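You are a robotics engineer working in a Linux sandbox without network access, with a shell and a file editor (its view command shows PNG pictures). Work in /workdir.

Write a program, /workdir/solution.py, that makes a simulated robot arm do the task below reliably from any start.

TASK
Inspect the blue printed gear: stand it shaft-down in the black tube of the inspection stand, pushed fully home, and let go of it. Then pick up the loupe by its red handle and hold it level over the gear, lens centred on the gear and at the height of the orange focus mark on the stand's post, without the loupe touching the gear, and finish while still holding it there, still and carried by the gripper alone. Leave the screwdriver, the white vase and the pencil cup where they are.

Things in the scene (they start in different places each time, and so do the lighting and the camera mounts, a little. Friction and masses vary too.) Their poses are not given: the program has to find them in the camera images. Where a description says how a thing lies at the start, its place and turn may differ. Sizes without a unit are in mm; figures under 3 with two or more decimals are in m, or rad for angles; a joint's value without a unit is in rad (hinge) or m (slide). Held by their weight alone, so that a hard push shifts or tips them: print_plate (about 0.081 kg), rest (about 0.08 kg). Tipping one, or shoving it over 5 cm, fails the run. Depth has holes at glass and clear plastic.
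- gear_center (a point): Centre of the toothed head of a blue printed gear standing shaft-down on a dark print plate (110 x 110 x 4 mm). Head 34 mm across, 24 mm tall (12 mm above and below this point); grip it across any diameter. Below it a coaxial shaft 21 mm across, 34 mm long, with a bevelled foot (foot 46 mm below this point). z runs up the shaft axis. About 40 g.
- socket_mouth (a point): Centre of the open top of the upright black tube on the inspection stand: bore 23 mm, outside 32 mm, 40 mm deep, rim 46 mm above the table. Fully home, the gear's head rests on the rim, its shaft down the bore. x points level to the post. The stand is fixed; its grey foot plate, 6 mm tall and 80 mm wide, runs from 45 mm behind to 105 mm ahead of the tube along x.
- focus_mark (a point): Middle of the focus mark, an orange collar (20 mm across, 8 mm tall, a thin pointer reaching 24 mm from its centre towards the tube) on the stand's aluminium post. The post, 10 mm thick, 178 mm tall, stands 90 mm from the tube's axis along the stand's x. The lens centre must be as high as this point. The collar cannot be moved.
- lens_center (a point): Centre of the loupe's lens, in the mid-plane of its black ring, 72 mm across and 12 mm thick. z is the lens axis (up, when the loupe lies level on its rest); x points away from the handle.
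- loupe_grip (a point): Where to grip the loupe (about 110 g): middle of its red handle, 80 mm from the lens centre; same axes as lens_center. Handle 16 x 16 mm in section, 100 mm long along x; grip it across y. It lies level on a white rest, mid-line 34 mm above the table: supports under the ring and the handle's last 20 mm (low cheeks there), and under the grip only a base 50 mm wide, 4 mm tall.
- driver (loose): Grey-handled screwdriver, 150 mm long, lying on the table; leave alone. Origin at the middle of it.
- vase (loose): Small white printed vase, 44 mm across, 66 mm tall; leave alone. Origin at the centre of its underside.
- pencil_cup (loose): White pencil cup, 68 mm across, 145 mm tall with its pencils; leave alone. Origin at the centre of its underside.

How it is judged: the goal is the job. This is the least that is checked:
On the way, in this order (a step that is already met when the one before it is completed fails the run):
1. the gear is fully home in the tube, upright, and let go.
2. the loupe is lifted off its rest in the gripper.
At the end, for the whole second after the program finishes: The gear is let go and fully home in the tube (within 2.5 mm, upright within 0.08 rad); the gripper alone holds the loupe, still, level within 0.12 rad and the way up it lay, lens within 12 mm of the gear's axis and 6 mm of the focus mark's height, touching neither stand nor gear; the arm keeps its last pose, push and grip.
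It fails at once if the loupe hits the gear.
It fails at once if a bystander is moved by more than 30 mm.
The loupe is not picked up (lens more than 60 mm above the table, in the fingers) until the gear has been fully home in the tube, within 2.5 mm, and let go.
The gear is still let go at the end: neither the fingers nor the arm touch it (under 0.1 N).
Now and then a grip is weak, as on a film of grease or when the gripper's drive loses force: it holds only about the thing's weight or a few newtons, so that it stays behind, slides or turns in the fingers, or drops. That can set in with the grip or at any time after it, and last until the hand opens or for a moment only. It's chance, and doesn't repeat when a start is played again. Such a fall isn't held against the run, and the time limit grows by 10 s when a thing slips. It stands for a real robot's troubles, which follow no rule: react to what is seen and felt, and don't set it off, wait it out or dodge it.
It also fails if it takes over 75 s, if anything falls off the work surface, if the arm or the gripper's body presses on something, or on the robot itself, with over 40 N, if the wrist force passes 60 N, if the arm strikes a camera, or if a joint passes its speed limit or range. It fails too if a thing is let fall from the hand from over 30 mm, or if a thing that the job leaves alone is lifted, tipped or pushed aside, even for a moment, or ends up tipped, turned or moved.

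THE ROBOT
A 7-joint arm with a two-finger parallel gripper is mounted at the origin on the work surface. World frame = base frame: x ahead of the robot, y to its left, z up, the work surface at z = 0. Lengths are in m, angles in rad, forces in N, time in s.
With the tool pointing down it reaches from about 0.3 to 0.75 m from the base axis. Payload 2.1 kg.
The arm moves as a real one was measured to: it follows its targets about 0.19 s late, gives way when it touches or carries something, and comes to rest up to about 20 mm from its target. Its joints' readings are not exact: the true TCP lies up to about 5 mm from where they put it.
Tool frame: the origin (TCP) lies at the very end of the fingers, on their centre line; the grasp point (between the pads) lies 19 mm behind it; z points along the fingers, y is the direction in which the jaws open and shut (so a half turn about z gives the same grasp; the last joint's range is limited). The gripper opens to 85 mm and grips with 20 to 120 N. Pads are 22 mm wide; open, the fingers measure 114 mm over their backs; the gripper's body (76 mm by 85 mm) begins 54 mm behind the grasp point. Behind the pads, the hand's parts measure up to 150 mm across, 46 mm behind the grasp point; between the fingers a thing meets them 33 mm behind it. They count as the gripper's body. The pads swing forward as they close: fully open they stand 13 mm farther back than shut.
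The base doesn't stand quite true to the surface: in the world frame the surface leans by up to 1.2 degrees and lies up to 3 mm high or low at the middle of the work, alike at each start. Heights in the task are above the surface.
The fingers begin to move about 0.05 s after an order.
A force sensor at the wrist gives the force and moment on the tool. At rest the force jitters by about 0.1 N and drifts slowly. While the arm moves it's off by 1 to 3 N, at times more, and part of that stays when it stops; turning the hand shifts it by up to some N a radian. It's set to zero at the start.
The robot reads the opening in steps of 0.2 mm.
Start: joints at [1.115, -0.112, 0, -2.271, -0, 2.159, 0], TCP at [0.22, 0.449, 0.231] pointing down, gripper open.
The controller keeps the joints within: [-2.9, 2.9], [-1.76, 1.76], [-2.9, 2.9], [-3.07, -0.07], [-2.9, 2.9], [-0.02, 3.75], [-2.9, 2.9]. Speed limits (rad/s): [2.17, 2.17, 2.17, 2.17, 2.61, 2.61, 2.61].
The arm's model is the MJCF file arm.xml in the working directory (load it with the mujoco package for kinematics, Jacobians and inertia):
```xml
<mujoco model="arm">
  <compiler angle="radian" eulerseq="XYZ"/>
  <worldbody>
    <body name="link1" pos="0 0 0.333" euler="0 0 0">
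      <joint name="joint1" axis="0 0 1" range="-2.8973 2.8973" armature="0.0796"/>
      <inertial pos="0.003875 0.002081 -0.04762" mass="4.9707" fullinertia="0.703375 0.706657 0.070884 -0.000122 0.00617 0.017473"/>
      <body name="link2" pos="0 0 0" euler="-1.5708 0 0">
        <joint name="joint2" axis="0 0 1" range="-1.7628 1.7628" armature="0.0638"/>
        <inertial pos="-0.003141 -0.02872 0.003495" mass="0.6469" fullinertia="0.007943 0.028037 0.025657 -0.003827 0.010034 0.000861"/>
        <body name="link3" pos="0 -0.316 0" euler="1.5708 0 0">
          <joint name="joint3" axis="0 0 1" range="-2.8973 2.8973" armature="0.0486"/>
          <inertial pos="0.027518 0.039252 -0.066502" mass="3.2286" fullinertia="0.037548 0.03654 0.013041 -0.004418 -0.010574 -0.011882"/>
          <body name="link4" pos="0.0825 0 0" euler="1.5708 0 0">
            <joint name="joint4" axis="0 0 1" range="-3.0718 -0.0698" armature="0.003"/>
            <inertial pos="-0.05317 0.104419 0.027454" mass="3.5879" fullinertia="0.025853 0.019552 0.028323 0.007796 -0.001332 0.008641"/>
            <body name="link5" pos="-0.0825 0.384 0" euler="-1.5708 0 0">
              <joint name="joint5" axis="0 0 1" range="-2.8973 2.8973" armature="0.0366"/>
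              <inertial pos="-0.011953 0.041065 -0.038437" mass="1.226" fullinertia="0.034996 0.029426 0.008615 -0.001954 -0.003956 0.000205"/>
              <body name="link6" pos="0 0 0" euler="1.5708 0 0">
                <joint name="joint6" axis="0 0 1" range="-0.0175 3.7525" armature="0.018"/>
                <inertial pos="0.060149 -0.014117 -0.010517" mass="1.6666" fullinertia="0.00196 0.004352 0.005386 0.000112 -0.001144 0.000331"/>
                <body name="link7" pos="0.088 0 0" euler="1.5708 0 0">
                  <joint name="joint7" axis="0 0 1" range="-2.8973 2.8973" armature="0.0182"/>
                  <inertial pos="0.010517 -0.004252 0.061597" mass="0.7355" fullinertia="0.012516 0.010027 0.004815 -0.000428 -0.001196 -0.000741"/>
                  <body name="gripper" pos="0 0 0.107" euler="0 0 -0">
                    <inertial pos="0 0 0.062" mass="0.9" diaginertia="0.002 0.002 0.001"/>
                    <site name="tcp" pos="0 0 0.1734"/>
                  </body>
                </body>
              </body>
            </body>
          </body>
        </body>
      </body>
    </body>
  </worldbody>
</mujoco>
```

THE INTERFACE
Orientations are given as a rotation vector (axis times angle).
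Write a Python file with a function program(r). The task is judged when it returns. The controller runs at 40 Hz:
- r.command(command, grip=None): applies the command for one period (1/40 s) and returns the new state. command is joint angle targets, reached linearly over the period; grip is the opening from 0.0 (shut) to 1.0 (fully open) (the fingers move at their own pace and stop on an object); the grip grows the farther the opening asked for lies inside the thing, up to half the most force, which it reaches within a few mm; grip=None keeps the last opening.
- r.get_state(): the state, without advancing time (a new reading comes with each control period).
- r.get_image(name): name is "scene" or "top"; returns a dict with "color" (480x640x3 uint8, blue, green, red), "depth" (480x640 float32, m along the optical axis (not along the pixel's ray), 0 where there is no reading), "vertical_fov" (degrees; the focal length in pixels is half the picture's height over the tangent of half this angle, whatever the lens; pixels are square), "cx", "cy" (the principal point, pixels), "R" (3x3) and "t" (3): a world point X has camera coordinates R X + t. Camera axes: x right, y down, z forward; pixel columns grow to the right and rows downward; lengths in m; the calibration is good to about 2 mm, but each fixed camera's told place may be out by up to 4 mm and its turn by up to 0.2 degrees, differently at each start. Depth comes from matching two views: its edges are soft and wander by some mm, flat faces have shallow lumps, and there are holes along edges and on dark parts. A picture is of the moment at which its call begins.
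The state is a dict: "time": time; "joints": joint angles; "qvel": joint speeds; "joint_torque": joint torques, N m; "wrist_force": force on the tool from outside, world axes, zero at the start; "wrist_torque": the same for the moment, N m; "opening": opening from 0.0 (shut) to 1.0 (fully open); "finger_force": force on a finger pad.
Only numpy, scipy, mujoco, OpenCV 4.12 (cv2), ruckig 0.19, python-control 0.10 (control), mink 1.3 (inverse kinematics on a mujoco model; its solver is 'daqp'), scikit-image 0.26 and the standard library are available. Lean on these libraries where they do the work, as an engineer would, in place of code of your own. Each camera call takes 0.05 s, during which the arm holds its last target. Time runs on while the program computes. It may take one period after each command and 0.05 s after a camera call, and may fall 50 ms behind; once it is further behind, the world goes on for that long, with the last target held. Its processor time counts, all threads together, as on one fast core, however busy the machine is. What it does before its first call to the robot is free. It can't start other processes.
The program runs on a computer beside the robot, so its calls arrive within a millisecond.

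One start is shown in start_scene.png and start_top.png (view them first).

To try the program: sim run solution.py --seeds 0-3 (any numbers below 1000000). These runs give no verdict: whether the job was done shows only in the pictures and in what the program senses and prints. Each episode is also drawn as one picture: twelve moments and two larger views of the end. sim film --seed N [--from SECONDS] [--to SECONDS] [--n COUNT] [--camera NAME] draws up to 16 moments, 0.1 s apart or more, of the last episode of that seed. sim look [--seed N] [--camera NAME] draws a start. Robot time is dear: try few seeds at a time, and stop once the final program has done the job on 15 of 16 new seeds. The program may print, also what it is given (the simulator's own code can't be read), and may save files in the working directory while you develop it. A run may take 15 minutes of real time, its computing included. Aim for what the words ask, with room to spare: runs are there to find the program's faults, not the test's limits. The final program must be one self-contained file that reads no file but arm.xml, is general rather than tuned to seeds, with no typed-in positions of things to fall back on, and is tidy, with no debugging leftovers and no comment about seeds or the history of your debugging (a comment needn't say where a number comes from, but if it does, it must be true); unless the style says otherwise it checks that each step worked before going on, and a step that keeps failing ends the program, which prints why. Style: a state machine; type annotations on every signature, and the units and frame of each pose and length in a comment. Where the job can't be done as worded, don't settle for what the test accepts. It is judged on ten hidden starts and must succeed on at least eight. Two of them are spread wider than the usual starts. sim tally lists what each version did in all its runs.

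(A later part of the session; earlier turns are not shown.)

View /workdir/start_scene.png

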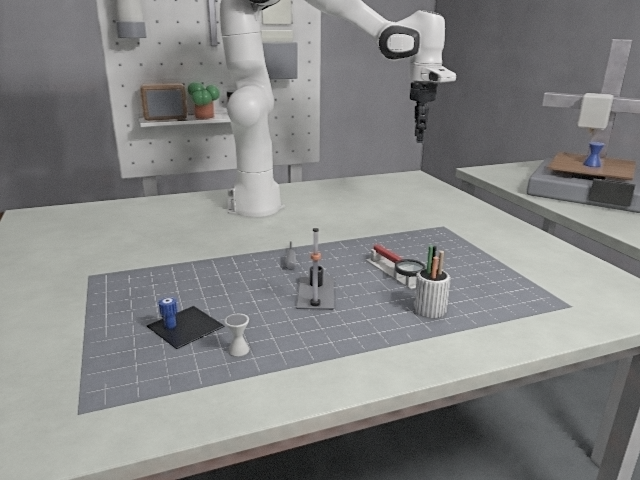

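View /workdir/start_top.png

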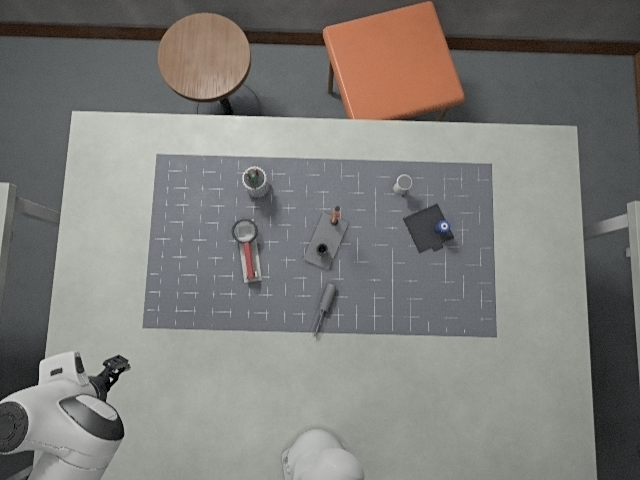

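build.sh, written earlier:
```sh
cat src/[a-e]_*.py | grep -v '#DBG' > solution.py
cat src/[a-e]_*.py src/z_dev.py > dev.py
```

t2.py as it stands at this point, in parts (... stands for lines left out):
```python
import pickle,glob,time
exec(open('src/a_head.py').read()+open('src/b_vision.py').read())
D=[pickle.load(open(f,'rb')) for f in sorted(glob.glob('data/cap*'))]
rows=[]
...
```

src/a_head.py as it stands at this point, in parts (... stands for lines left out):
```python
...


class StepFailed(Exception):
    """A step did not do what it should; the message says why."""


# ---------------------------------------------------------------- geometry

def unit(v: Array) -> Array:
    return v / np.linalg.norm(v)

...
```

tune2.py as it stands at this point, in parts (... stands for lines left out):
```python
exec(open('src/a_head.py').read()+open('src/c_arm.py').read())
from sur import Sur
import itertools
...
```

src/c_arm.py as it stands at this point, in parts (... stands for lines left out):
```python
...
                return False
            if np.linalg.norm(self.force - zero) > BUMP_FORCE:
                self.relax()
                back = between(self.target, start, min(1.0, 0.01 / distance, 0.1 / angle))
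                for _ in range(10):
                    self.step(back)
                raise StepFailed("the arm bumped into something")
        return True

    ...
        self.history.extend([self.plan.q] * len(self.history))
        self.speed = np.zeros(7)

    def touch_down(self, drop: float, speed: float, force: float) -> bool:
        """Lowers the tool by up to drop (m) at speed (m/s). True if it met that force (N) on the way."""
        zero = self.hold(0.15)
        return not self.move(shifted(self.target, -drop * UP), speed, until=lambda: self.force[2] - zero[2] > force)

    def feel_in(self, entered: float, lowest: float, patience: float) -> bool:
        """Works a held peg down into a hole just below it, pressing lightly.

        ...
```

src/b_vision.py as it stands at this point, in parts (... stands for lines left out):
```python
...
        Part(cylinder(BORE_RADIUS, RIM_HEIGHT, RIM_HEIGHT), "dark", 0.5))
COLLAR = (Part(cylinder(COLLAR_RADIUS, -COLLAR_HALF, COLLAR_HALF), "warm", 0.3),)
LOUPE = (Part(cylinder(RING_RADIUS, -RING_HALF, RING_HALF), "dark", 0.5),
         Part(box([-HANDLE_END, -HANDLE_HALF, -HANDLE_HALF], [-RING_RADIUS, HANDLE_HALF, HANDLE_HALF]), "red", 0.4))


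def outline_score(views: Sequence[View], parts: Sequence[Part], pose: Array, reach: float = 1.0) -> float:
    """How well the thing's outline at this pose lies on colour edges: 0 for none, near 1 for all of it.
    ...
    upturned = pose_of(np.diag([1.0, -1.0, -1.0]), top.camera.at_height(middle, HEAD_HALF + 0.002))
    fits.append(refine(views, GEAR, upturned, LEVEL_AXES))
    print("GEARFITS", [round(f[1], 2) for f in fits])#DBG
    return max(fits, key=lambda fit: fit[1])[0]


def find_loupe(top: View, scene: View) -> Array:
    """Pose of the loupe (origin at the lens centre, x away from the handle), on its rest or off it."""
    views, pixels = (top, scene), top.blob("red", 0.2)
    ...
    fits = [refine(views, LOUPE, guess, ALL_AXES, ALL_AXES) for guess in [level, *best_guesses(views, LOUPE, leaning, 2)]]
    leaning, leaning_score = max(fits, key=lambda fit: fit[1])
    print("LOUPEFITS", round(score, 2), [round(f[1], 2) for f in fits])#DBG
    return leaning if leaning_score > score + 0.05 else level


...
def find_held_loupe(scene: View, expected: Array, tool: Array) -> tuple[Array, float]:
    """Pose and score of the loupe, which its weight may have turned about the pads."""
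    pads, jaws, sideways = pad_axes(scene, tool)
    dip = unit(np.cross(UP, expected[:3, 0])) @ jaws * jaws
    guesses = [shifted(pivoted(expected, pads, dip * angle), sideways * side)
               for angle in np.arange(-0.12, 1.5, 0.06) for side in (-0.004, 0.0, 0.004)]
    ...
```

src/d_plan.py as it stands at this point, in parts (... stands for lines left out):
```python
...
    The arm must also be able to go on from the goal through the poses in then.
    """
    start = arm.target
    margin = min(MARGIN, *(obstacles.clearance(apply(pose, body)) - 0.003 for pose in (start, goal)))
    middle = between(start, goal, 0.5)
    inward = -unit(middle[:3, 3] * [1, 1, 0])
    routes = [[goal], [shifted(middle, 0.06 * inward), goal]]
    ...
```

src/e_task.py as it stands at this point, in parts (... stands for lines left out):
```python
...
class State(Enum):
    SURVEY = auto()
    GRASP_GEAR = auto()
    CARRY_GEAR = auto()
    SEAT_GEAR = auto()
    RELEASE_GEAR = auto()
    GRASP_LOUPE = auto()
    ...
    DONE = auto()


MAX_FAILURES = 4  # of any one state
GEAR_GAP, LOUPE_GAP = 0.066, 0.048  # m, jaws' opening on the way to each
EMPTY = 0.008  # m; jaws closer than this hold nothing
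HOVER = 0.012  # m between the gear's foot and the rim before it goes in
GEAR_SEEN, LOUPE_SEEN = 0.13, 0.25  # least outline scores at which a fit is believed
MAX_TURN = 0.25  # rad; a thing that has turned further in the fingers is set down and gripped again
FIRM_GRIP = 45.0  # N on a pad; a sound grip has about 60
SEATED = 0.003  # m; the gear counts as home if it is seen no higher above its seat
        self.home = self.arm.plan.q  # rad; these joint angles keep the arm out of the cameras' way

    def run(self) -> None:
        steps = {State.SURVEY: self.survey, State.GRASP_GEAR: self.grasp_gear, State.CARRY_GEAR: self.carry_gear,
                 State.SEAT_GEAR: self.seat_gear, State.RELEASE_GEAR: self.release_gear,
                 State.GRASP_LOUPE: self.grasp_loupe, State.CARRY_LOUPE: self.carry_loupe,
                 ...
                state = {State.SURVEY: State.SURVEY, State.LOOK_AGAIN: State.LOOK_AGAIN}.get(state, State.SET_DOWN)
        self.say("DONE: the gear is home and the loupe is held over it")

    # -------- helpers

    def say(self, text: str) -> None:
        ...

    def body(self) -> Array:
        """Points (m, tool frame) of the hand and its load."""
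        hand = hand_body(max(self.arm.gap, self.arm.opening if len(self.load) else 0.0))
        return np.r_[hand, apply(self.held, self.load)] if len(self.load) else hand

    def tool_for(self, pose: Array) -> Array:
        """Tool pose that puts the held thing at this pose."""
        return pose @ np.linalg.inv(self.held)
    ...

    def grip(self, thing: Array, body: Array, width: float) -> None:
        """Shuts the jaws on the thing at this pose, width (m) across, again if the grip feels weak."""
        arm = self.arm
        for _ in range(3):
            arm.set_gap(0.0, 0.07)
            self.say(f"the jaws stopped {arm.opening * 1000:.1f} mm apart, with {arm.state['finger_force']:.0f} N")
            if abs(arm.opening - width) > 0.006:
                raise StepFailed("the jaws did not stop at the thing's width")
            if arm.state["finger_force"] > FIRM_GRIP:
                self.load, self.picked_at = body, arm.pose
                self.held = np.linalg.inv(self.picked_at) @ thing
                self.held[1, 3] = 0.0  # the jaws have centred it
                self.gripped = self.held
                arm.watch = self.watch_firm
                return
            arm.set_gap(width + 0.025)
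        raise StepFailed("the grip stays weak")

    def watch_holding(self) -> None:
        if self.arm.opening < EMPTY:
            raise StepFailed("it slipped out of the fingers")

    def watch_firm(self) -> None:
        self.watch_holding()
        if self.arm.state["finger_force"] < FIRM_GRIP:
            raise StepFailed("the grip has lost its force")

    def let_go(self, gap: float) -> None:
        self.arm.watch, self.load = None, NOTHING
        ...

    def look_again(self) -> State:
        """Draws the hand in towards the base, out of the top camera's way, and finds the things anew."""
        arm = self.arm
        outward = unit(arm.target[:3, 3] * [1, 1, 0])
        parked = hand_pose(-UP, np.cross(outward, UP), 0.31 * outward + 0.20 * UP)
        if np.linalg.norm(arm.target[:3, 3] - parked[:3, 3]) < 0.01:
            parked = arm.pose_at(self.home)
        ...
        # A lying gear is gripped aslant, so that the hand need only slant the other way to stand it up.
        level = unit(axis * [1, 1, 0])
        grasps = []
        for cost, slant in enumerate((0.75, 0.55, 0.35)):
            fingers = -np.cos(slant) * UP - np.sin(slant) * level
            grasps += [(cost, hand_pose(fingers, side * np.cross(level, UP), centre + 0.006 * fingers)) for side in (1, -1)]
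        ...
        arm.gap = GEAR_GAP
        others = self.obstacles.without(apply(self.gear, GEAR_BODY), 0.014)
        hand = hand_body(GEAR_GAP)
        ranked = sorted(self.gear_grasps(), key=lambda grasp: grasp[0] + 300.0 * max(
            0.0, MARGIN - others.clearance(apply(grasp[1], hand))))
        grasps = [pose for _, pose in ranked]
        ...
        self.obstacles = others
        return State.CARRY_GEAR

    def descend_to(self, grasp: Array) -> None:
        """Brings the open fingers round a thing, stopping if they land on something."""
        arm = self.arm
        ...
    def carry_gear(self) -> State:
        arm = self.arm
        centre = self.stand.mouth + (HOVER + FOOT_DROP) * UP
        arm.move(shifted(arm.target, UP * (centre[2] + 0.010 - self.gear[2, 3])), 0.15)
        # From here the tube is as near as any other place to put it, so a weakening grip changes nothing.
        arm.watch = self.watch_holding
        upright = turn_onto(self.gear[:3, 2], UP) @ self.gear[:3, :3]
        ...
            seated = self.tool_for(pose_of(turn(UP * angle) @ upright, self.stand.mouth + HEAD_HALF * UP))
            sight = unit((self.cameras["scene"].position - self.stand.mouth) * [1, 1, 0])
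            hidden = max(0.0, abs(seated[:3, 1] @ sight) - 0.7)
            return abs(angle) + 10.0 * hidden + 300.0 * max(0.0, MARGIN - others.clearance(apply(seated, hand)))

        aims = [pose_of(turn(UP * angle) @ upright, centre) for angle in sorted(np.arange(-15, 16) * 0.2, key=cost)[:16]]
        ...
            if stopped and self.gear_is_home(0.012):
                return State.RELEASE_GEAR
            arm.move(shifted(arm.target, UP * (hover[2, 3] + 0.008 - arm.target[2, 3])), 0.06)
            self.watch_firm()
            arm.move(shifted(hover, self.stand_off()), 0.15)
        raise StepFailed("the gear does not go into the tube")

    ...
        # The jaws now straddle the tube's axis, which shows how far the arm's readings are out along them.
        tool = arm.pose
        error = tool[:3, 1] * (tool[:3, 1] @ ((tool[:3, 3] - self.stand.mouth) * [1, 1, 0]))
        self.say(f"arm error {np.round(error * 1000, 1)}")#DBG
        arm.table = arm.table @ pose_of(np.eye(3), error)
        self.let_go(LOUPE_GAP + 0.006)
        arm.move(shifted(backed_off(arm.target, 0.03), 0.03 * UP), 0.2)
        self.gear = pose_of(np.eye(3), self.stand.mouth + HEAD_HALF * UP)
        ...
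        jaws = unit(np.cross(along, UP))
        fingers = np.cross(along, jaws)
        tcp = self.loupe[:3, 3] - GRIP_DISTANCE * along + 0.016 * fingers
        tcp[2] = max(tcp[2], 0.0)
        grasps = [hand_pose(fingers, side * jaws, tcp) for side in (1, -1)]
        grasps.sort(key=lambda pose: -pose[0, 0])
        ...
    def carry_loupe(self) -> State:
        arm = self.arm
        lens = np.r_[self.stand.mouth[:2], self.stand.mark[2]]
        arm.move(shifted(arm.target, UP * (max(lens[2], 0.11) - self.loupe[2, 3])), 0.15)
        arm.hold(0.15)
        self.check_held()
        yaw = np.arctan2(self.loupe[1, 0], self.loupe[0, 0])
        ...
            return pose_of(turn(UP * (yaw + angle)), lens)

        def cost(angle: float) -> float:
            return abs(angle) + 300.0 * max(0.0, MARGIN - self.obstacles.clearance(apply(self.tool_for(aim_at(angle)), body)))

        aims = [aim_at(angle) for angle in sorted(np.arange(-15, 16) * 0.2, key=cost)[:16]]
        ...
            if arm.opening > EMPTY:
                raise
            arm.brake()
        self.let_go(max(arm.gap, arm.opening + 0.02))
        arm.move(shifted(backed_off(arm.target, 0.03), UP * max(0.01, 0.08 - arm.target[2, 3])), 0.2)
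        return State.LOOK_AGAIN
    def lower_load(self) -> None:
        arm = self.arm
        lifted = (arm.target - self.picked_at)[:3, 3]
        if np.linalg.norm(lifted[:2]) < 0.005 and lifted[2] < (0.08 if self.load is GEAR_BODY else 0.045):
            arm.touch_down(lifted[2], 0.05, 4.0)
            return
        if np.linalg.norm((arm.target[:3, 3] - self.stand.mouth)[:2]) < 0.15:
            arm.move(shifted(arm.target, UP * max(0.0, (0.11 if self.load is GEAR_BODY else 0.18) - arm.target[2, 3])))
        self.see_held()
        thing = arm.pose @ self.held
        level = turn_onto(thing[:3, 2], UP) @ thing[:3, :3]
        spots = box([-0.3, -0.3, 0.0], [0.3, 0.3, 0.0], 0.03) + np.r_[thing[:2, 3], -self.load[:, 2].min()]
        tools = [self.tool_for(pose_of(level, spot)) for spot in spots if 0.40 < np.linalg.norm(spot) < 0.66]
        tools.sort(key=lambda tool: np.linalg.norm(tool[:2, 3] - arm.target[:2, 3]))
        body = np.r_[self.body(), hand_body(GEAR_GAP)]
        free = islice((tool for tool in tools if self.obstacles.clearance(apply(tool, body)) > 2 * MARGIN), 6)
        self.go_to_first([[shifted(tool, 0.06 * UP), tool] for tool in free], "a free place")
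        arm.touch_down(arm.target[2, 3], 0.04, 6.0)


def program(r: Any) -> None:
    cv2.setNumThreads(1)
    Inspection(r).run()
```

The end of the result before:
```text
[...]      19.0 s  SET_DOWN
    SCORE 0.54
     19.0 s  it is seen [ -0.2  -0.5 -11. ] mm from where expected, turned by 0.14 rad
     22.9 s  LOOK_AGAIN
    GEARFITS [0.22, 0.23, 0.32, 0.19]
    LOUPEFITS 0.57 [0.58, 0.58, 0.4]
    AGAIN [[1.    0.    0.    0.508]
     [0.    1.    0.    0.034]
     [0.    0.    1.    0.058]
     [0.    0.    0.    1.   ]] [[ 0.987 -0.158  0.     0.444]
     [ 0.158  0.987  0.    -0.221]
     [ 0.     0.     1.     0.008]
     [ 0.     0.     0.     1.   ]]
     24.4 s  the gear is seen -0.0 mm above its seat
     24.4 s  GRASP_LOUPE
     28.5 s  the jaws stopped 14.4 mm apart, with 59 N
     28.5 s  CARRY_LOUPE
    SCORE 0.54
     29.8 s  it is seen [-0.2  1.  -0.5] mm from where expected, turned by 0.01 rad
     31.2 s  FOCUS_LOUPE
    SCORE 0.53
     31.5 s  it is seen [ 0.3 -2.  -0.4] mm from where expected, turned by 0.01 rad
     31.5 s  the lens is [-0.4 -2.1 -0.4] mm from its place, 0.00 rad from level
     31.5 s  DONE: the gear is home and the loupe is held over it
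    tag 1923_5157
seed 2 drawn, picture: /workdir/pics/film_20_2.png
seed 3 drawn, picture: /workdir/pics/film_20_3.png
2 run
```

```bash
cd /workdir; python3 show.py 0620_7349 1923_5157; sim film --seed 2 --from 38 --to 43 --n 16
```

View /workdir/b.png

```text
picture: /workdir/pics/part_1_2.png
```

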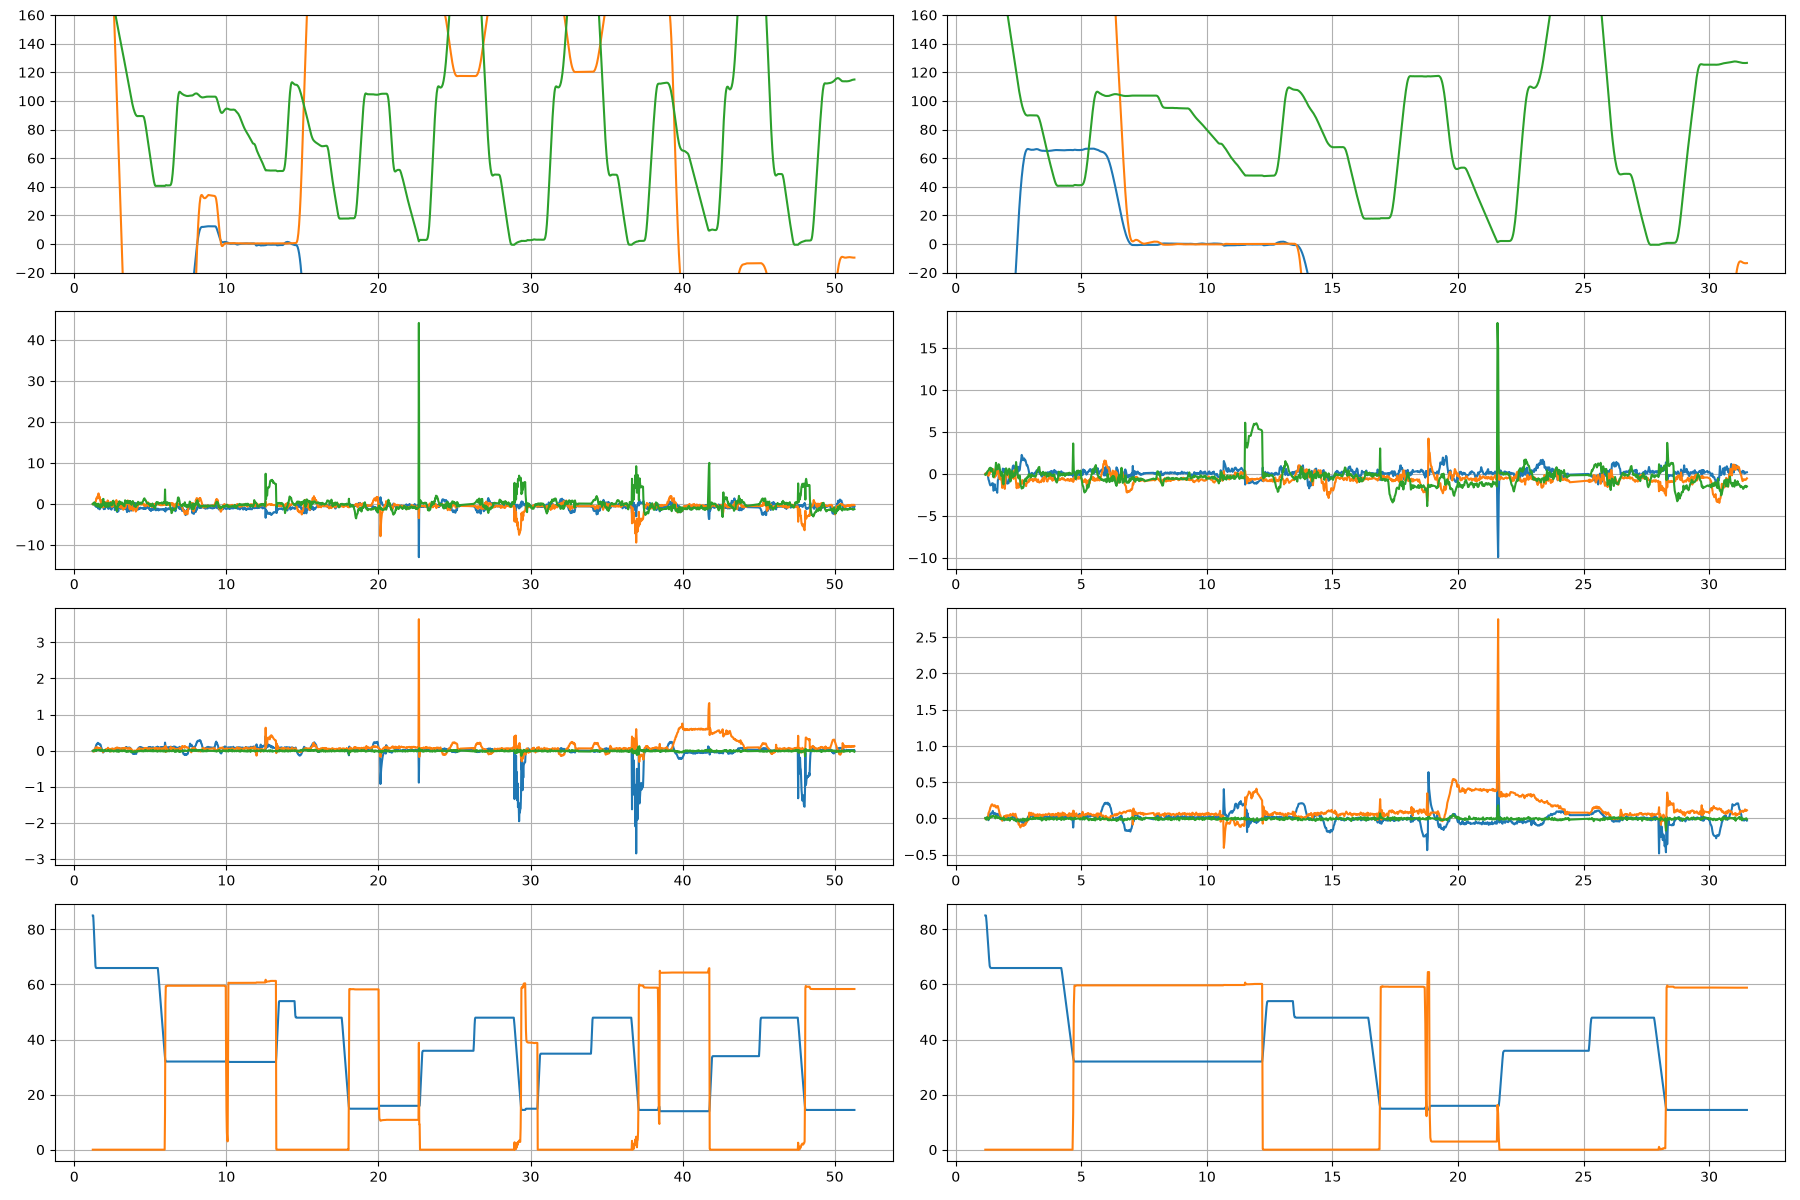

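```bash
cd /workdir; python3 - <<'E'
def sub(s,a,b):
    assert a in s,a
    return s.replace(a,b)
s=open('src/a_head.py').read()
s=sub(s,'''says why."""
''','''says why."""


class GripWeakened(StepFailed):
    """The pads' force fell while a thing was held."""
''')
open('src/a_head.py','w').write(s)

s=open('src/c_arm.py').read()
a=s.index("                back = between");b=s.index('                raise StepFailed("the arm bumped')
s=s[:a]+'''                stuck, back = self.target, min(1.0, 0.01 / distance, 0.05 / angle)
                for share in np.linspace(0.0, back, 16):
                    self.step(between(stuck, start, share))
'''+s[b:]
a=s.index("    def touch_down");b=s.index("    def feel_in")
s=s[:a]+'''    def touch_down(self, expected: float, lowest: float) -> None:
        """Lowers the TCP until it is held up, slowly from just above the expected height (m) to the lowest (m)."""
        zero = self.hold(0.15)
        for height, speed in ((expected + 0.008, 0.06), (lowest, 0.015)):
            goal = shifted(self.target, UP * min(0.0, height - self.target[2, 3]))
            if not self.move(goal, speed, until=lambda: self.force[2] - zero[2] > 5.0):
                return

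'''+s[b:]
open('src/c_arm.py','w').write(s)

s=open('src/b_vision.py').read()
s=sub(s,'''    return max(fits, key=lambda fit: fit[1])[0]


def find_loupe''','''    pose, score = max(fits, key=lambda fit: fit[1])
    if score < GEAR_SEEN:
        raise StepFailed("the gear is not seen clearly")
    return pose


def find_loupe''')
s=sub(s,'''    return leaning if''','''    if leaning_score < LOUPE_SEEN:
        raise StepFailed("the loupe is not seen clearly")
    return leaning if''')
s=sub(s,'''"red", 0.4))
''','''"red", 0.4))
GEAR_SEEN, LOUPE_SEEN = 0.13, 0.25  # least outline scores at which a fit is believed
''')
s=sub(s,"    dip = unit(","    pads = pads - 0.004 * expected[:3, 0]  # it tips about the pads' rear half\n    dip = unit(")
open('src/b_vision.py','w').write(s)

s=open('src/d_plan.py').read()
s=sub(s,"NOTHING =",'''SWUNG_LOUPE = np.concatenate([apply(pivoted(np.eye(4), np.array([-GRIP_DISTANCE, 0.0, 0.0]), np.array([0.0, dip, 0.0])),
                                    LOUPE_BODY) for dip in (0.0, 0.35, 0.7)])  # where a weakly held loupe may get to
NOTHING =''')
s=sub(s,"CEILING =","TIGHT = 0.004  # m; the least clearance accepted at a place the hand has to go to\nCEILING =")
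a=s.index("    margin = min(MARGIN");b=s.index("    middle = between")
s=s[:a]+'''    at_start, at_goal = (obstacles.clearance(apply(pose, body)) for pose in (start, goal))
    if at_goal < TIGHT or any(apply(pose, PALM_AND_WRIST)[:, 2].min() < MARGIN / 2 for pose in (goal, *then)):
        return None
    margin = min(MARGIN, at_start - 0.003, at_goal - 0.003)
'''+s[b:]
open('src/d_plan.py','w').write(s)

s=open('src/e_task.py').read()
s=sub(s,"GEAR_SEEN, LOUPE_SEEN = 0.13, 0.25  # least outline scores at which a fit is believed\n","")
s=sub(s,"MAX_FAILURES = 4","MAX_FAILURES = 5")
s=sub(s,"MAX_TURN = 0.25","MAX_TURN = 0.3")
s=sub(s,"0.066, 0.048","0.066, 0.044")
s=sub(s,"    CARRY_GEAR = auto()\n","    SHIFT_GEAR = auto()\n    CARRY_GEAR = auto()\n")
a=s.index("        steps = {State");b=s.index("    # -------- helpers")
s=s[:a]+'''        steps = {State.SURVEY: self.survey, State.GRASP_GEAR: self.grasp_gear, State.SHIFT_GEAR: self.shift_gear,
                 State.CARRY_GEAR: self.carry_gear, State.SEAT_GEAR: self.seat_gear,
                 State.RELEASE_GEAR: self.release_gear, State.GRASP_LOUPE: self.grasp_loupe,
                 State.CARRY_LOUPE: self.carry_loupe, State.FOCUS_LOUPE: self.focus_loupe,
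                 State.SET_DOWN: self.set_down, State.LOOK_AGAIN: self.look_again}
        failures = dict.fromkeys(State, 0)
        state = State.SURVEY
        while state is not State.DONE:
            self.say(state.name)
            try:
                state = steps[state]()
            except StepFailed as failure:
                self.say(f"{state.name} failed: {failure}")
                self.arm.watch = None
                self.arm.brake()
                failures[state] += 1
                if failures[state] >= MAX_FAILURES:
                    self.say(f"giving up: {state.name} failed {MAX_FAILURES} times, last because {failure}")
                    return
                state = self.after_failure(state, failure)
        self.say("DONE: the gear is home and the loupe is held over it")

    def after_failure(self, state: State, failure: StepFailed) -> State:
        if state in (State.SURVEY, State.LOOK_AGAIN):
            return state
        if isinstance(failure, GripWeakened) and self.arm.opening > EMPTY and self.grip_is_firm():
            return state  # the carrying states look at how the thing now sits in the hand
        return State.SET_DOWN

'''+s[b:]
s=sub(s,'''            if arm.state["finger_force"] > FIRM_GRIP:''','''            if self.grip_is_firm():''')
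s=sub(s,"                arm.watch = self.watch_firm\n                return","                return")
s=sub(s,'''    def watch_holding(''','''    def grip_is_firm(self) -> bool:
        return bool(self.arm.state["finger_force"] > FIRM_GRIP)

    def watch_holding(''')
s=sub(s,'''        if self.arm.state["finger_force"] < FIRM_GRIP:
            raise StepFailed("the grip has lost its force")
''','''        if not self.grip_is_firm():
            raise GripWeakened("the grip lost its force")

    def lift_to(self, height: float) -> None:
        """Raises the held thing's origin straight up to at least this height (m)."""
        rise = height - (self.arm.target @ self.held)[2, 3]
        if rise > 0.003:
            self.arm.move(shifted(self.arm.target, rise * UP), 0.15)
''')
s=sub(s,"enumerate((0.75, 0.55, 0.35))","zip((0.0, 1.0, 2.0, 4.0), (0.75, 0.6, 0.45, 0.0))")
a=s.index("        ranked = sorted(");b=s.index("    def descend_to")
s=s[:a]+'''        rated = [(cost, others.clearance(apply(pose, hand)), pose) for cost, pose in self.gear_grasps()]
        grasps = [pose for _, _, pose in sorted(rated, key=lambda grasp: grasp[0] + crowding(grasp[1]))]
        grasp = grasps[self.go_to_first([[backed_off(pose, 0.05), pose] for pose in grasps], "the gear")]
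        self.descend_to(grasp)
        self.grip(self.gear, GEAR_BODY, 2 * HEAD_RADIUS)
        self.obstacles = others
        can_stand_up = np.arccos(-self.held[2, 2]) < 1.25
        return State.CARRY_GEAR if can_stand_up else State.SHIFT_GEAR

    def shift_gear(self) -> State:
        """Lays a gear that could only be gripped from straight above where it can be gripped aslant."""
        self.arm.watch = self.watch_holding
        self.lift_to(0.07)
        gear = self.arm.pose @ self.held
        head_to_base = turn_onto(unit(gear[:3, 2] * [1, 1, 0]), -unit(gear[:3, 3] * [1, 1, 0]))
        self.put_on_free_place(head_to_base @ gear[:3, :3])
        self.let_go(GEAR_GAP)
        return State.SET_DOWN

'''+s[b:]
s=sub(s,"        arm.move(shifted(arm.target, UP * (centre[2] + 0.010 - self.gear[2, 3])), 0.15)\n","        arm.watch = self.watch_firm\n        self.lift_to(centre[2] + 0.010)\n")
s=sub(s,"300.0 * max(0.0, MARGIN - others.clearance(apply(seated, hand)))","crowding(others.clearance(apply(seated, hand)))")
s=sub(s,"300.0 * max(0.0, MARGIN - self.obstacles.clearance(apply(self.tool_for(aim_at(angle)), body)))","crowding(self.obstacles.clearance(apply(self.tool_for(aim_at(angle)), body)))")
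s=sub(s,"def in_mm",'''def crowding(clearance: float) -> float:
    """Cost of a pose with this clearance (m), on the scale of a turn of the hand in rad."""
    return 300.0 * max(0.0, MARGIN - clearance)


def in_mm''')
s=sub(s,'''        arm = self.arm
        for _ in range(2):
''','''        arm = self.arm
        arm.watch = self.watch_holding
        for _ in range(2):
''')
s=sub(s,"            self.watch_firm()\n","            if not self.grip_is_firm():\n                break\n")
s=sub(s,"tcp[2] = max(tcp[2], 0.0)","tcp[2] = max(tcp[2], 0.003)")
s=sub(s,"        arm.move(shifted(arm.target, UP * (max(lens[2], 0.11) - self.loupe[2, 3])), 0.15)\n","        arm.watch = self.watch_firm\n        self.lift_to(max(lens[2], 0.11))\n")
s=sub(s,'''        arm = self.arm
        for _ in range(5):
''','''        arm = self.arm
        arm.watch = self.watch_firm
        for _ in range(5):
''')
a=s.index("        if np.linalg.norm(lifted[:2])");b=s.index("def program")
s=s[:a]+'''        if np.linalg.norm(lifted[:2]) < 0.005 and lifted[2] < (0.08 if self.load is GEAR_BODY else 0.045):
            arm.touch_down(self.picked_at[2, 3], self.picked_at[2, 3])
            return
        if np.linalg.norm((arm.target[:3, 3] - self.stand.mouth)[:2]) < 0.16:
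            self.lift_to(0.115 if self.load is GEAR_BODY else 0.17)
        self.see_held()
        thing = arm.pose @ self.held
        self.put_on_free_place(turn_onto(thing[:3, 2], UP) @ thing[:3, :3])

    def put_on_free_place(self, rotation: Array) -> None:
        """Lowers the held thing, in this orientation, onto the nearest part of the table with room around it."""
        arm = self.arm
        here = arm.target
        floor = -(self.load @ rotation[2]).min()
        spots = box([-0.3, -0.3, 0.0], [0.3, 0.3, 0.0], 0.03) + np.r_[(here @ self.held)[:2, 3], floor]
        tools = [self.tool_for(pose_of(rotation, spot)) for spot in spots if 0.40 < np.linalg.norm(spot) < 0.66]
        tools.sort(key=lambda tool: np.linalg.norm(tool[:2, 3] - here[:2, 3]))
        body = np.r_[self.body(), hand_body(GEAR_GAP)]
        free = list(islice((tool for tool in tools if self.obstacles.clearance(apply(tool, body)) > 2 * MARGIN), 6))
        choices = [[shifted(tool, UP * (0.11 - tool[2, 3])), tool] for tool in free]
        tool = free[self.go_to_first(choices, "a free place")]
        arm.touch_down(max(tool[2, 3], 0.003), max(tool[2, 3] - 0.02, 0.003))


'''+s[b:]
a=s.index("        hand = hand_body(max(");b=s.index("    def tool_for")
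s=s[:a]+'''        if not len(self.load):
            return hand_body(self.arm.gap)
        load = SWUNG_LOUPE if self.load is LOUPE_BODY and not self.grip_is_firm() else self.load
        return np.r_[hand_body(self.arm.opening), apply(self.held, load)]

'''+s[b:]
s=sub(s,"self.let_go(LOUPE_GAP + 0.006)","self.let_go(0.054)")
s=sub(s,"max(arm.gap, arm.opening + 0.02)","min(max(arm.gap, arm.opening + 0.02), GEAR_GAP)")
s=sub(s,'''        self.say(f"arm error {np.round(error * 1000, 1)}")#DBG\n''',"")
open('src/e_task.py','w').write(s)
E
sh build.sh; cat > geo.py <<'E'
# kinematic harness: exercises the planner on awkward poses, no simulator
import pickle,glob,sys,io,contextlib,time
import dev; from dev import *
from multiprocessing import Pool
Q0=np.array([1.115,-.107,0,-2.27,0,2.159,0])
caps=sorted(glob.glob('data/cap*'))
class R:
    def get_state(s): return dict(time=0,joints=Q0,opening=1.,finger_force=60,wrist_force=np.zeros(3))
def trial(a):
    seed,mode=a; rng=np.random.default_rng(seed)
    d=pickle.load(open(caps[seed%8],'rb'));top,sc=make_view(d['top']),make_view(d['scene']);T=calibrate(top,sc)
    J=Inspection(R());A=J.arm;A.table=T;J.cameras=dict(top=top.camera,scene=sc.camera);st=J.stand=find_stand(top,sc)
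    with contextlib.redirect_stdout(io.StringIO()): g=find_gear(top,sc,[.004]);l=find_loupe(top,sc)
    O=Obstacles.seen(top,st);log=dict(err=0,clr=1,low=1)
    def step(pose,learn=True,push=None):
        A.solve(A.plan,pose,JOINT_SPEED_CAP*PERIOD);A.state=dict(A.state,joints=A.plan.q,time=A.time+PERIOD,opening=max(A.gap,w[0])/.085)
        log['err']=max(log['err'],np.linalg.norm((A.pose-pose)[:3,3]))
        if int(A.time*40)%3==0:
            P=apply(A.pose,PALM_AND_WRIST);log['clr']=min(log['clr'],J.obstacles.clearance(P));log['low']=min(log['low'],P[:,2].min())
    A.step=step;w=[.032];A.feel_in=lambda e,lo,p:A.move(shifted(A.target,-.046*UP));J.see_held=lambda:True;J.gear_is_home=lambda t=0:True
    def rnd(body,z,R0):
        while True:
            p=pose_of(turn(UP*rng.uniform(0,6.28))@R0,[rng.uniform(.38,.70),rng.uniform(-.4,.4),z])
            if mode=='near': p[:2,3]=st.mouth[:2]+rng.uniform(-.08,.08,2)
            if O.clearance(apply(p,body))>.005 and np.linalg.norm(p[:3,3])<.75: return p
    O=O.without(apply(g,GEAR_BODY),.014)
    J.gear=rnd(GEAR_BODY,.017,turn(np.array([0,1.45,0]))) if mode in('lie','near') else rnd(GEAR_BODY,.046,np.eye(3))
    O=Obstacles(np.r_[O.points,apply(J.gear,GEAR_BODY)]);J.loupe=l
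    if mode=='loupe': J.loupe=rnd(LOUPE_BODY,.008,np.eye(3))
    J.obstacles=O;s=State.GRASP_GEAR;out='ok';t0=time.process_time()
    with contextlib.redirect_stdout(io.StringIO()):
        try:
            while s not in(State.DONE,State.SET_DOWN):
                if s is State.GRASP_LOUPE:w[0]=.015
                s=getattr(J,s.name.lower())()
            if s is State.SET_DOWN: out='shifted'
        except StepFailed as e: out=f'{s.name} {e}'
    return a,out,round(A.time,1),{k:round(v*1e3) for k,v in log.items()},J.gear[:3,3].round(2),J.gear[:2,2].round(1),J.loupe[:2,3].round(2),J.loupe[:2,0].round(1)
if __name__=='__main__':
    import collections;C=collections.Counter()
    with Pool(4) as P:
        for r in P.imap(trial,[(s,m) for m in sys.argv[1:] for s in range(32)]):
            C[r[0][1],r[1]]+=1
            if r[1] not in('ok','shifted') or r[3]['err']>4 or r[3]['clr']<10 or r[3]['low']<10: print(*r)
    print(C)
E
OMP_NUM_THREADS=1 python3 geo.py lie near loupe
```

```text
(0, 'lie') ok 18.9 {'err': 107, 'clr': 30, 'low': 39} [ 0.62 -0.05  0.06] [0. 0.] [0.56 0.27] [1.  0.2]
(1, 'lie') GRASP_LOUPE there is no clear way to the loupe 12.9 {'err': 177, 'clr': 26, 'low': 39} [0.51 0.03 0.06] [0. 0.] [ 0.5  -0.34] [1.  0.2]
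(3, 'lie') ok 17.9 {'err': 123, 'clr': 19, 'low': 39} [0.56 0.05 0.06] [0. 0.] [ 0.53 -0.18] [1.  0.1]
(4, 'lie') ok 18.4 {'err': 155, 'clr': 21, 'low': 46} [ 0.52 -0.08  0.06] [0. 0.] [0.59 0.26] [1.  0.2]
(6, 'lie') ok 20.6 {'err': 43, 'clr': 30, 'low': 39} [0.57 0.13 0.06] [0. 0.] [0.49 0.38] [1.  0.3]
(7, 'lie') ok 17.6 {'err': 112, 'clr': 19, 'low': 39} [ 0.46 -0.08  0.06] [0. 0.] [ 0.51 -0.38] [1.  0.2]
(8, 'lie') GRASP_GEAR there is no clear way to the gear 0.2 {'err': 0, 'clr': 60, 'low': 279} [ 0.7  -0.15  0.02] [-0.5  0.9] [0.56 0.27] [1.  0.2]
(9, 'lie') ok 18.9 {'err': 156, 'clr': 15, 'low': 46} [0.51 0.03 0.06] [0. 0.] [ 0.5  -0.34] [1.  0.2]
(10, 'lie') ok 18.3 {'err': 60, 'clr': 30, 'low': 39} [ 0.62 -0.04  0.06] [0. 0.] [ 0.61 -0.26] [ 1.  -0.1]
(11, 'lie') ok 20.8 {'err': 65, 'clr': 21, 'low': 39} [0.56 0.05 0.06] [0. 0.] [ 0.53 -0.18] [1.  0.1]
(13, 'lie') SHIFT_GEAR there is no clear way to a free place 5.4 {'err': 0, 'clr': 33, 'low': 66} [0.65 0.25 0.02] [ 0.7 -0.7] [0.51 0.17] [1. 0.]
(14, 'lie') SHIFT_GEAR there is no clear way to a free place 5.6 {'err': 0, 'clr': 33, 'low': 66} [0.5  0.16 0.02] [ 0.5 -0.9] [0.49 0.38] [1.  0.3]
(15, 'lie') ok 22.8 {'err': 143, 'clr': 21, 'low': 39} [ 0.46 -0.08  0.06] [0. 0.] [ 0.51 -0.38] [1.  0.2]
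(16, 'lie') ok 19.2 {'err': 78, 'clr': 29, 'low': 39} [ 0.62 -0.05  0.06] [0. 0.] [0.56 0.27] [1.  0.2]
(17, 'lie') ok 18.4 {'err': 133, 'clr': 30, 'low': 39} [0.51 0.03 0.06] [0. 0.] [ 0.5  -0.34] [1.  0.2]
(18, 'lie') ok 19.3 {'err': 19, 'clr': 25, 'low': 39} [ 0.62 -0.04  0.06] [0. 0.] [ 0.61 -0.26] [ 1.  -0.1]
(19, 'lie') GRASP_LOUPE there is no clear way to the loupe 12.7 {'err': 5, 'clr': 30, 'low': 39} [0.56 0.05 0.06] [0. 0.] [ 0.53 -0.18] [1.  0.1]
(20, 'lie') ok 18.8 {'err': 167, 'clr': 26, 'low': 39} [ 0.52 -0.08  0.06] [0. 0.] [0.59 0.26] [1.  0.2]
(21, 'lie') ok 17.7 {'err': 5, 'clr': 3, 'low': 39} [0.6  0.08 0.06] [0. 0.] [0.51 0.17] [1. 0.]
(22, 'lie') ok 20.9 {'err': 108, 'clr': 30, 'low': 39} [0.57 0.13 0.06] [0. 0.] [0.49 0.38] [1.  0.3]
(23, 'lie') ok 21.5 {'err': 127, 'clr': 22, 'low': 52} [ 0.46 -0.08  0.06] [0. 0.] [ 0.51 -0.38] [1.  0.2]
(24, 'lie') ok 19.3 {'err': 175, 'clr': 20, 'low': 39} [ 0.62 -0.05  0.06] [0. 0.] [0.56 0.27] [1.  0.2]
(25, 'lie') ok 18.6 {'err': 96, 'clr': 30, 'low': 39} [0.51 0.03 0.06] [0. 0.] [ 0.5  -0.34] [1.  0.2]
(26, 'lie') ok 18.8 {'err': 98, 'clr': 26, 'low': 39} [ 0.62 -0.04  0.06] [0. 0.] [ 0.61 -0.26] [ 1.  -0.1]
(27, 'lie') ok 18.8 {'err': 43, 'clr': 30, 'low': 39} [0.56 0.05 0.06] [0. 0.] [ 0.53 -0.18] [1.  0.1]
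(29, 'lie') SHIFT_GEAR there is no clear way to a free place 5.0 {'err': 0, 'clr': 33, 'low': 66} [0.54 0.02 0.02] [0.9 0.3] [0.51 0.17] [1. 0.]
(30, 'lie') ok 20.4 {'err': 167, 'clr': 30, 'low': 39} [0.57 0.13 0.06] [0. 0.] [0.49 0.38] [1.  0.3]
(31, 'lie') ok 20.3 {'err': 157, 'clr': 25, 'low': 39} [ 0.46 -0.08  0.06] [0. 0.] [ 0.51 -0.38] [1.  0.2]
(0, 'near') ok 17.4 {'err': 135, 'clr': 26, 'low': 39} [ 0.62 -0.05  0.06] [0. 0.] [0.56 0.27] [1.  0.2]
(1, 'near') GRASP_LOUPE there is no clear way to the loupe 12.0 {'err': 60, 'clr': 6, 'low': 46} [0.51 0.03 0.06] [0. 0.] [ 0.5  -0.34] [1.  0.2]
(4, 'near') SHIFT_GEAR there is no clear way to a free place 5.1 {'err': 0, 'clr': 33, 'low': 66} [ 0.45 -0.07  0.02] [ 0.9 -0.4] [0.59 0.26] [1.  0.2]
(6, 'near') GRASP_LOUPE there is no clear way to the loupe 12.2 {'err': 28, 'clr': 16, 'low': 39} [0.57 0.13 0.06] [0. 0.] [0.49 0.38] [1.  0.3]
(7, 'near') ok 20.5 {'err': 81, 'clr': 2, 'low': 46} [ 0.46 -0.08  0.06] [0. 0.] [ 0.51 -0.38] [1.  0.2]
(8, 'near') ok 17.9 {'err': 151, 'clr': 23, 'low': 39} [ 0.62 -0.05  0.06] [0. 0.] [0.56 0.27] [1.  0.2]
(9, 'near') SHIFT_GEAR there is no clear way to a free place 5.5 {'err': 0, 'clr': 5, 'low': 66} [0.55 0.07 0.02] [ 0.7 -0.7] [ 0.5  -0.34] [1.  0.2]
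(10, 'near') SHIFT_GEAR there is no clear way to a free place 5.2 {'err': 0, 'clr': 25, 'low': 66} [ 0.56 -0.03  0.02] [ 1.  -0.3] [ 0.61 -0.26] [ 1.  -0.1]
(11, 'near') SHIFT_GEAR there is no clear way to a free place 5.0 {'err': 0, 'clr': 33, 'low': 66} [ 0.48 -0.01  0.02] [0.7 0.7] [ 0.53 -0.18] [1.  0.1]
(12, 'near') ok 18.8 {'err': 169, 'clr': 4, 'low': 52} [ 0.52 -0.08  0.06] [0. 0.] [0.59 0.26] [1.  0.2]
(13, 'near') ok 17.5 {'err': 16, 'clr': 21, 'low': 39} [0.6  0.08 0.06] [0. 0.] [0.51 0.17] [1. 0.]
(14, 'near') shifted 12.8 {'err': 2, 'clr': 1, 'low': 58} [0.63 0.15 0.02] [ 0.5 -0.9] [0.49 0.38] [1.  0.3]
(15, 'near') ok 19.7 {'err': 143, 'clr': 23, 'low': 39} [ 0.46 -0.08  0.06] [0. 0.] [ 0.51 -0.38] [1.  0.2]
(16, 'near') SHIFT_GEAR there is no clear way to a free place 5.1 {'err': 0, 'clr': 33, 'low': 66} [0.55 0.   0.02] [1.  0.1] [0.56 0.27] [1.  0.2]
(17, 'near') ok 19.0 {'err': 158, 'clr': 22, 'low': 39} [0.51 0.03 0.06] [0. 0.] [ 0.5  -0.34] [1.  0.2]
(18, 'near') ok 17.3 {'err': 12, 'clr': 18, 'low': 39} [ 0.62 -0.04  0.06] [0. 0.] [ 0.61 -0.26] [ 1.  -0.1]
(19, 'near') GRASP_LOUPE there is no clear way to the loupe 12.3 {'err': 21, 'clr': 22, 'low': 46} [0.56 0.05 0.06] [0. 0.] [ 0.53 -0.18] [1.  0.1]
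(20, 'near') ok 17.8 {'err': 158, 'clr': 30, 'low': 39} [ 0.52 -0.08  0.06] [0. 0.] [0.59 0.26] [1.  0.2]
(21, 'near') shifted 12.7 {'err': 0, 'clr': 2, 'low': 58} [0.67 0.1  0.02] [ 1.  -0.1] [0.51 0.17] [1. 0.]
(22, 'near') SHIFT_GEAR there is no clear way to a free place 4.7 {'err': 0, 'clr': 33, 'low': 66} [0.5  0.14 0.02] [ 1.  -0.1] [0.49 0.38] [1.  0.3]
(23, 'near') ok 19.7 {'err': 144, 'clr': 14, 'low': 39} [ 0.46 -0.08  0.06] [0. 0.] [ 0.51 -0.38] [1.  0.2]
(24, 'near') ok 18.1 {'err': 157, 'clr': 3, 'low': 39} [ 0.62 -0.05  0.06] [0. 0.] [0.56 0.27] [1.  0.2]
(25, 'near') SHIFT_GEAR there is no clear way to a free place 5.1 {'err': 0, 'clr': 33, 'low': 66} [ 0.49 -0.05  0.02] [0.5 0.8] [ 0.5  -0.34] [1.  0.2]
(26, 'near') ok 18.7 {'err': 169, 'clr': 19, 'low': 39} [ 0.62 -0.04  0.06] [0. 0.] [ 0.61 -0.26] [ 1.  -0.1]
(27, 'near') SHIFT_GEAR there is no clear way to a free place 6.4 {'err': 0, 'clr': 26, 'low': 66} [0.53 0.12 0.02] [-0.3 -0.9] [ 0.53 -0.18] [1.  0.1]
(28, 'near') ok 17.0 {'err': 17, 'clr': 28, 'low': 39} [ 0.52 -0.08  0.06] [0. 0.] [0.59 0.26] [1.  0.2]
(29, 'near') SHIFT_GEAR there is no clear way to a free place 5.1 {'err': 0, 'clr': 27, 'low': 66} [0.56 0.02 0.02] [0.9 0.3] [0.51 0.17] [1. 0.]
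(30, 'near') SHIFT_GEAR there is no clear way to a free place 6.0 {'err': 0, 'clr': 29, 'low': 66} [0.57 0.19 0.02] [ 0.1 -1. ] [0.49 0.38] [1.  0.3]
(31, 'near') ok 17.2 {'err': 56, 'clr': 4, 'low': 39} [ 0.46 -0.08  0.06] [0. 0.] [ 0.51 -0.38] [1.  0.2]
(4, 'loupe') ok 15.9 {'err': 36, 'clr': 28, 'low': 58} [ 0.52 -0.08  0.06] [0. 0.] [0.44 0.3 ] [ 0.3 -0.9]
(10, 'loupe') ok 14.3 {'err': 0, 'clr': 6, 'low': 58} [ 0.62 -0.04  0.06] [0. 0.] [ 0.64 -0.13] [ 1.  -0.3]
Counter({('lie', 'ok'): 24, ('loupe', 'ok'): 18, ('near', 'ok'): 16, ('loupe', 'shifted'): 14, ('near', 'SHIFT_GEAR there is no clear way to a free place'): 10, ('lie', 'SHIFT_GEAR there is no clear way to a free place'): 3, ('near', 'GRASP_LOUPE there is no clear way to the loupe'): 3, ('near', 'shifted'): 3, ('lie', 'GRASP_LOUPE there is no clear way to the loupe'): 2, ('lie', 'shifted'): 2, ('lie', 'GRASP_GEAR there is no clear way to the gear'): 1})
/workdir/dev.py:1083: RuntimeWarning: invalid value encountered in arccos
  can_stand_up = np.arccos(-self.held[2, 2]) < 1.25
/workdir/dev.py:1083: RuntimeWarning: invalid value encountered in arccos
  can_stand_up = np.arccos(-self.held[2, 2]) < 1.25
/workdir/dev.py:1083: RuntimeWarning: invalid value encountered in arccos
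  can_stand_up = np.arccos(-self.held[2, 2]) < 1.25
/workdir/dev.py:1083: RuntimeWarning: invalid value encountered in arccos
  can_stand_up = np.arccos(-self.held[2, 2]) < 1.25
```

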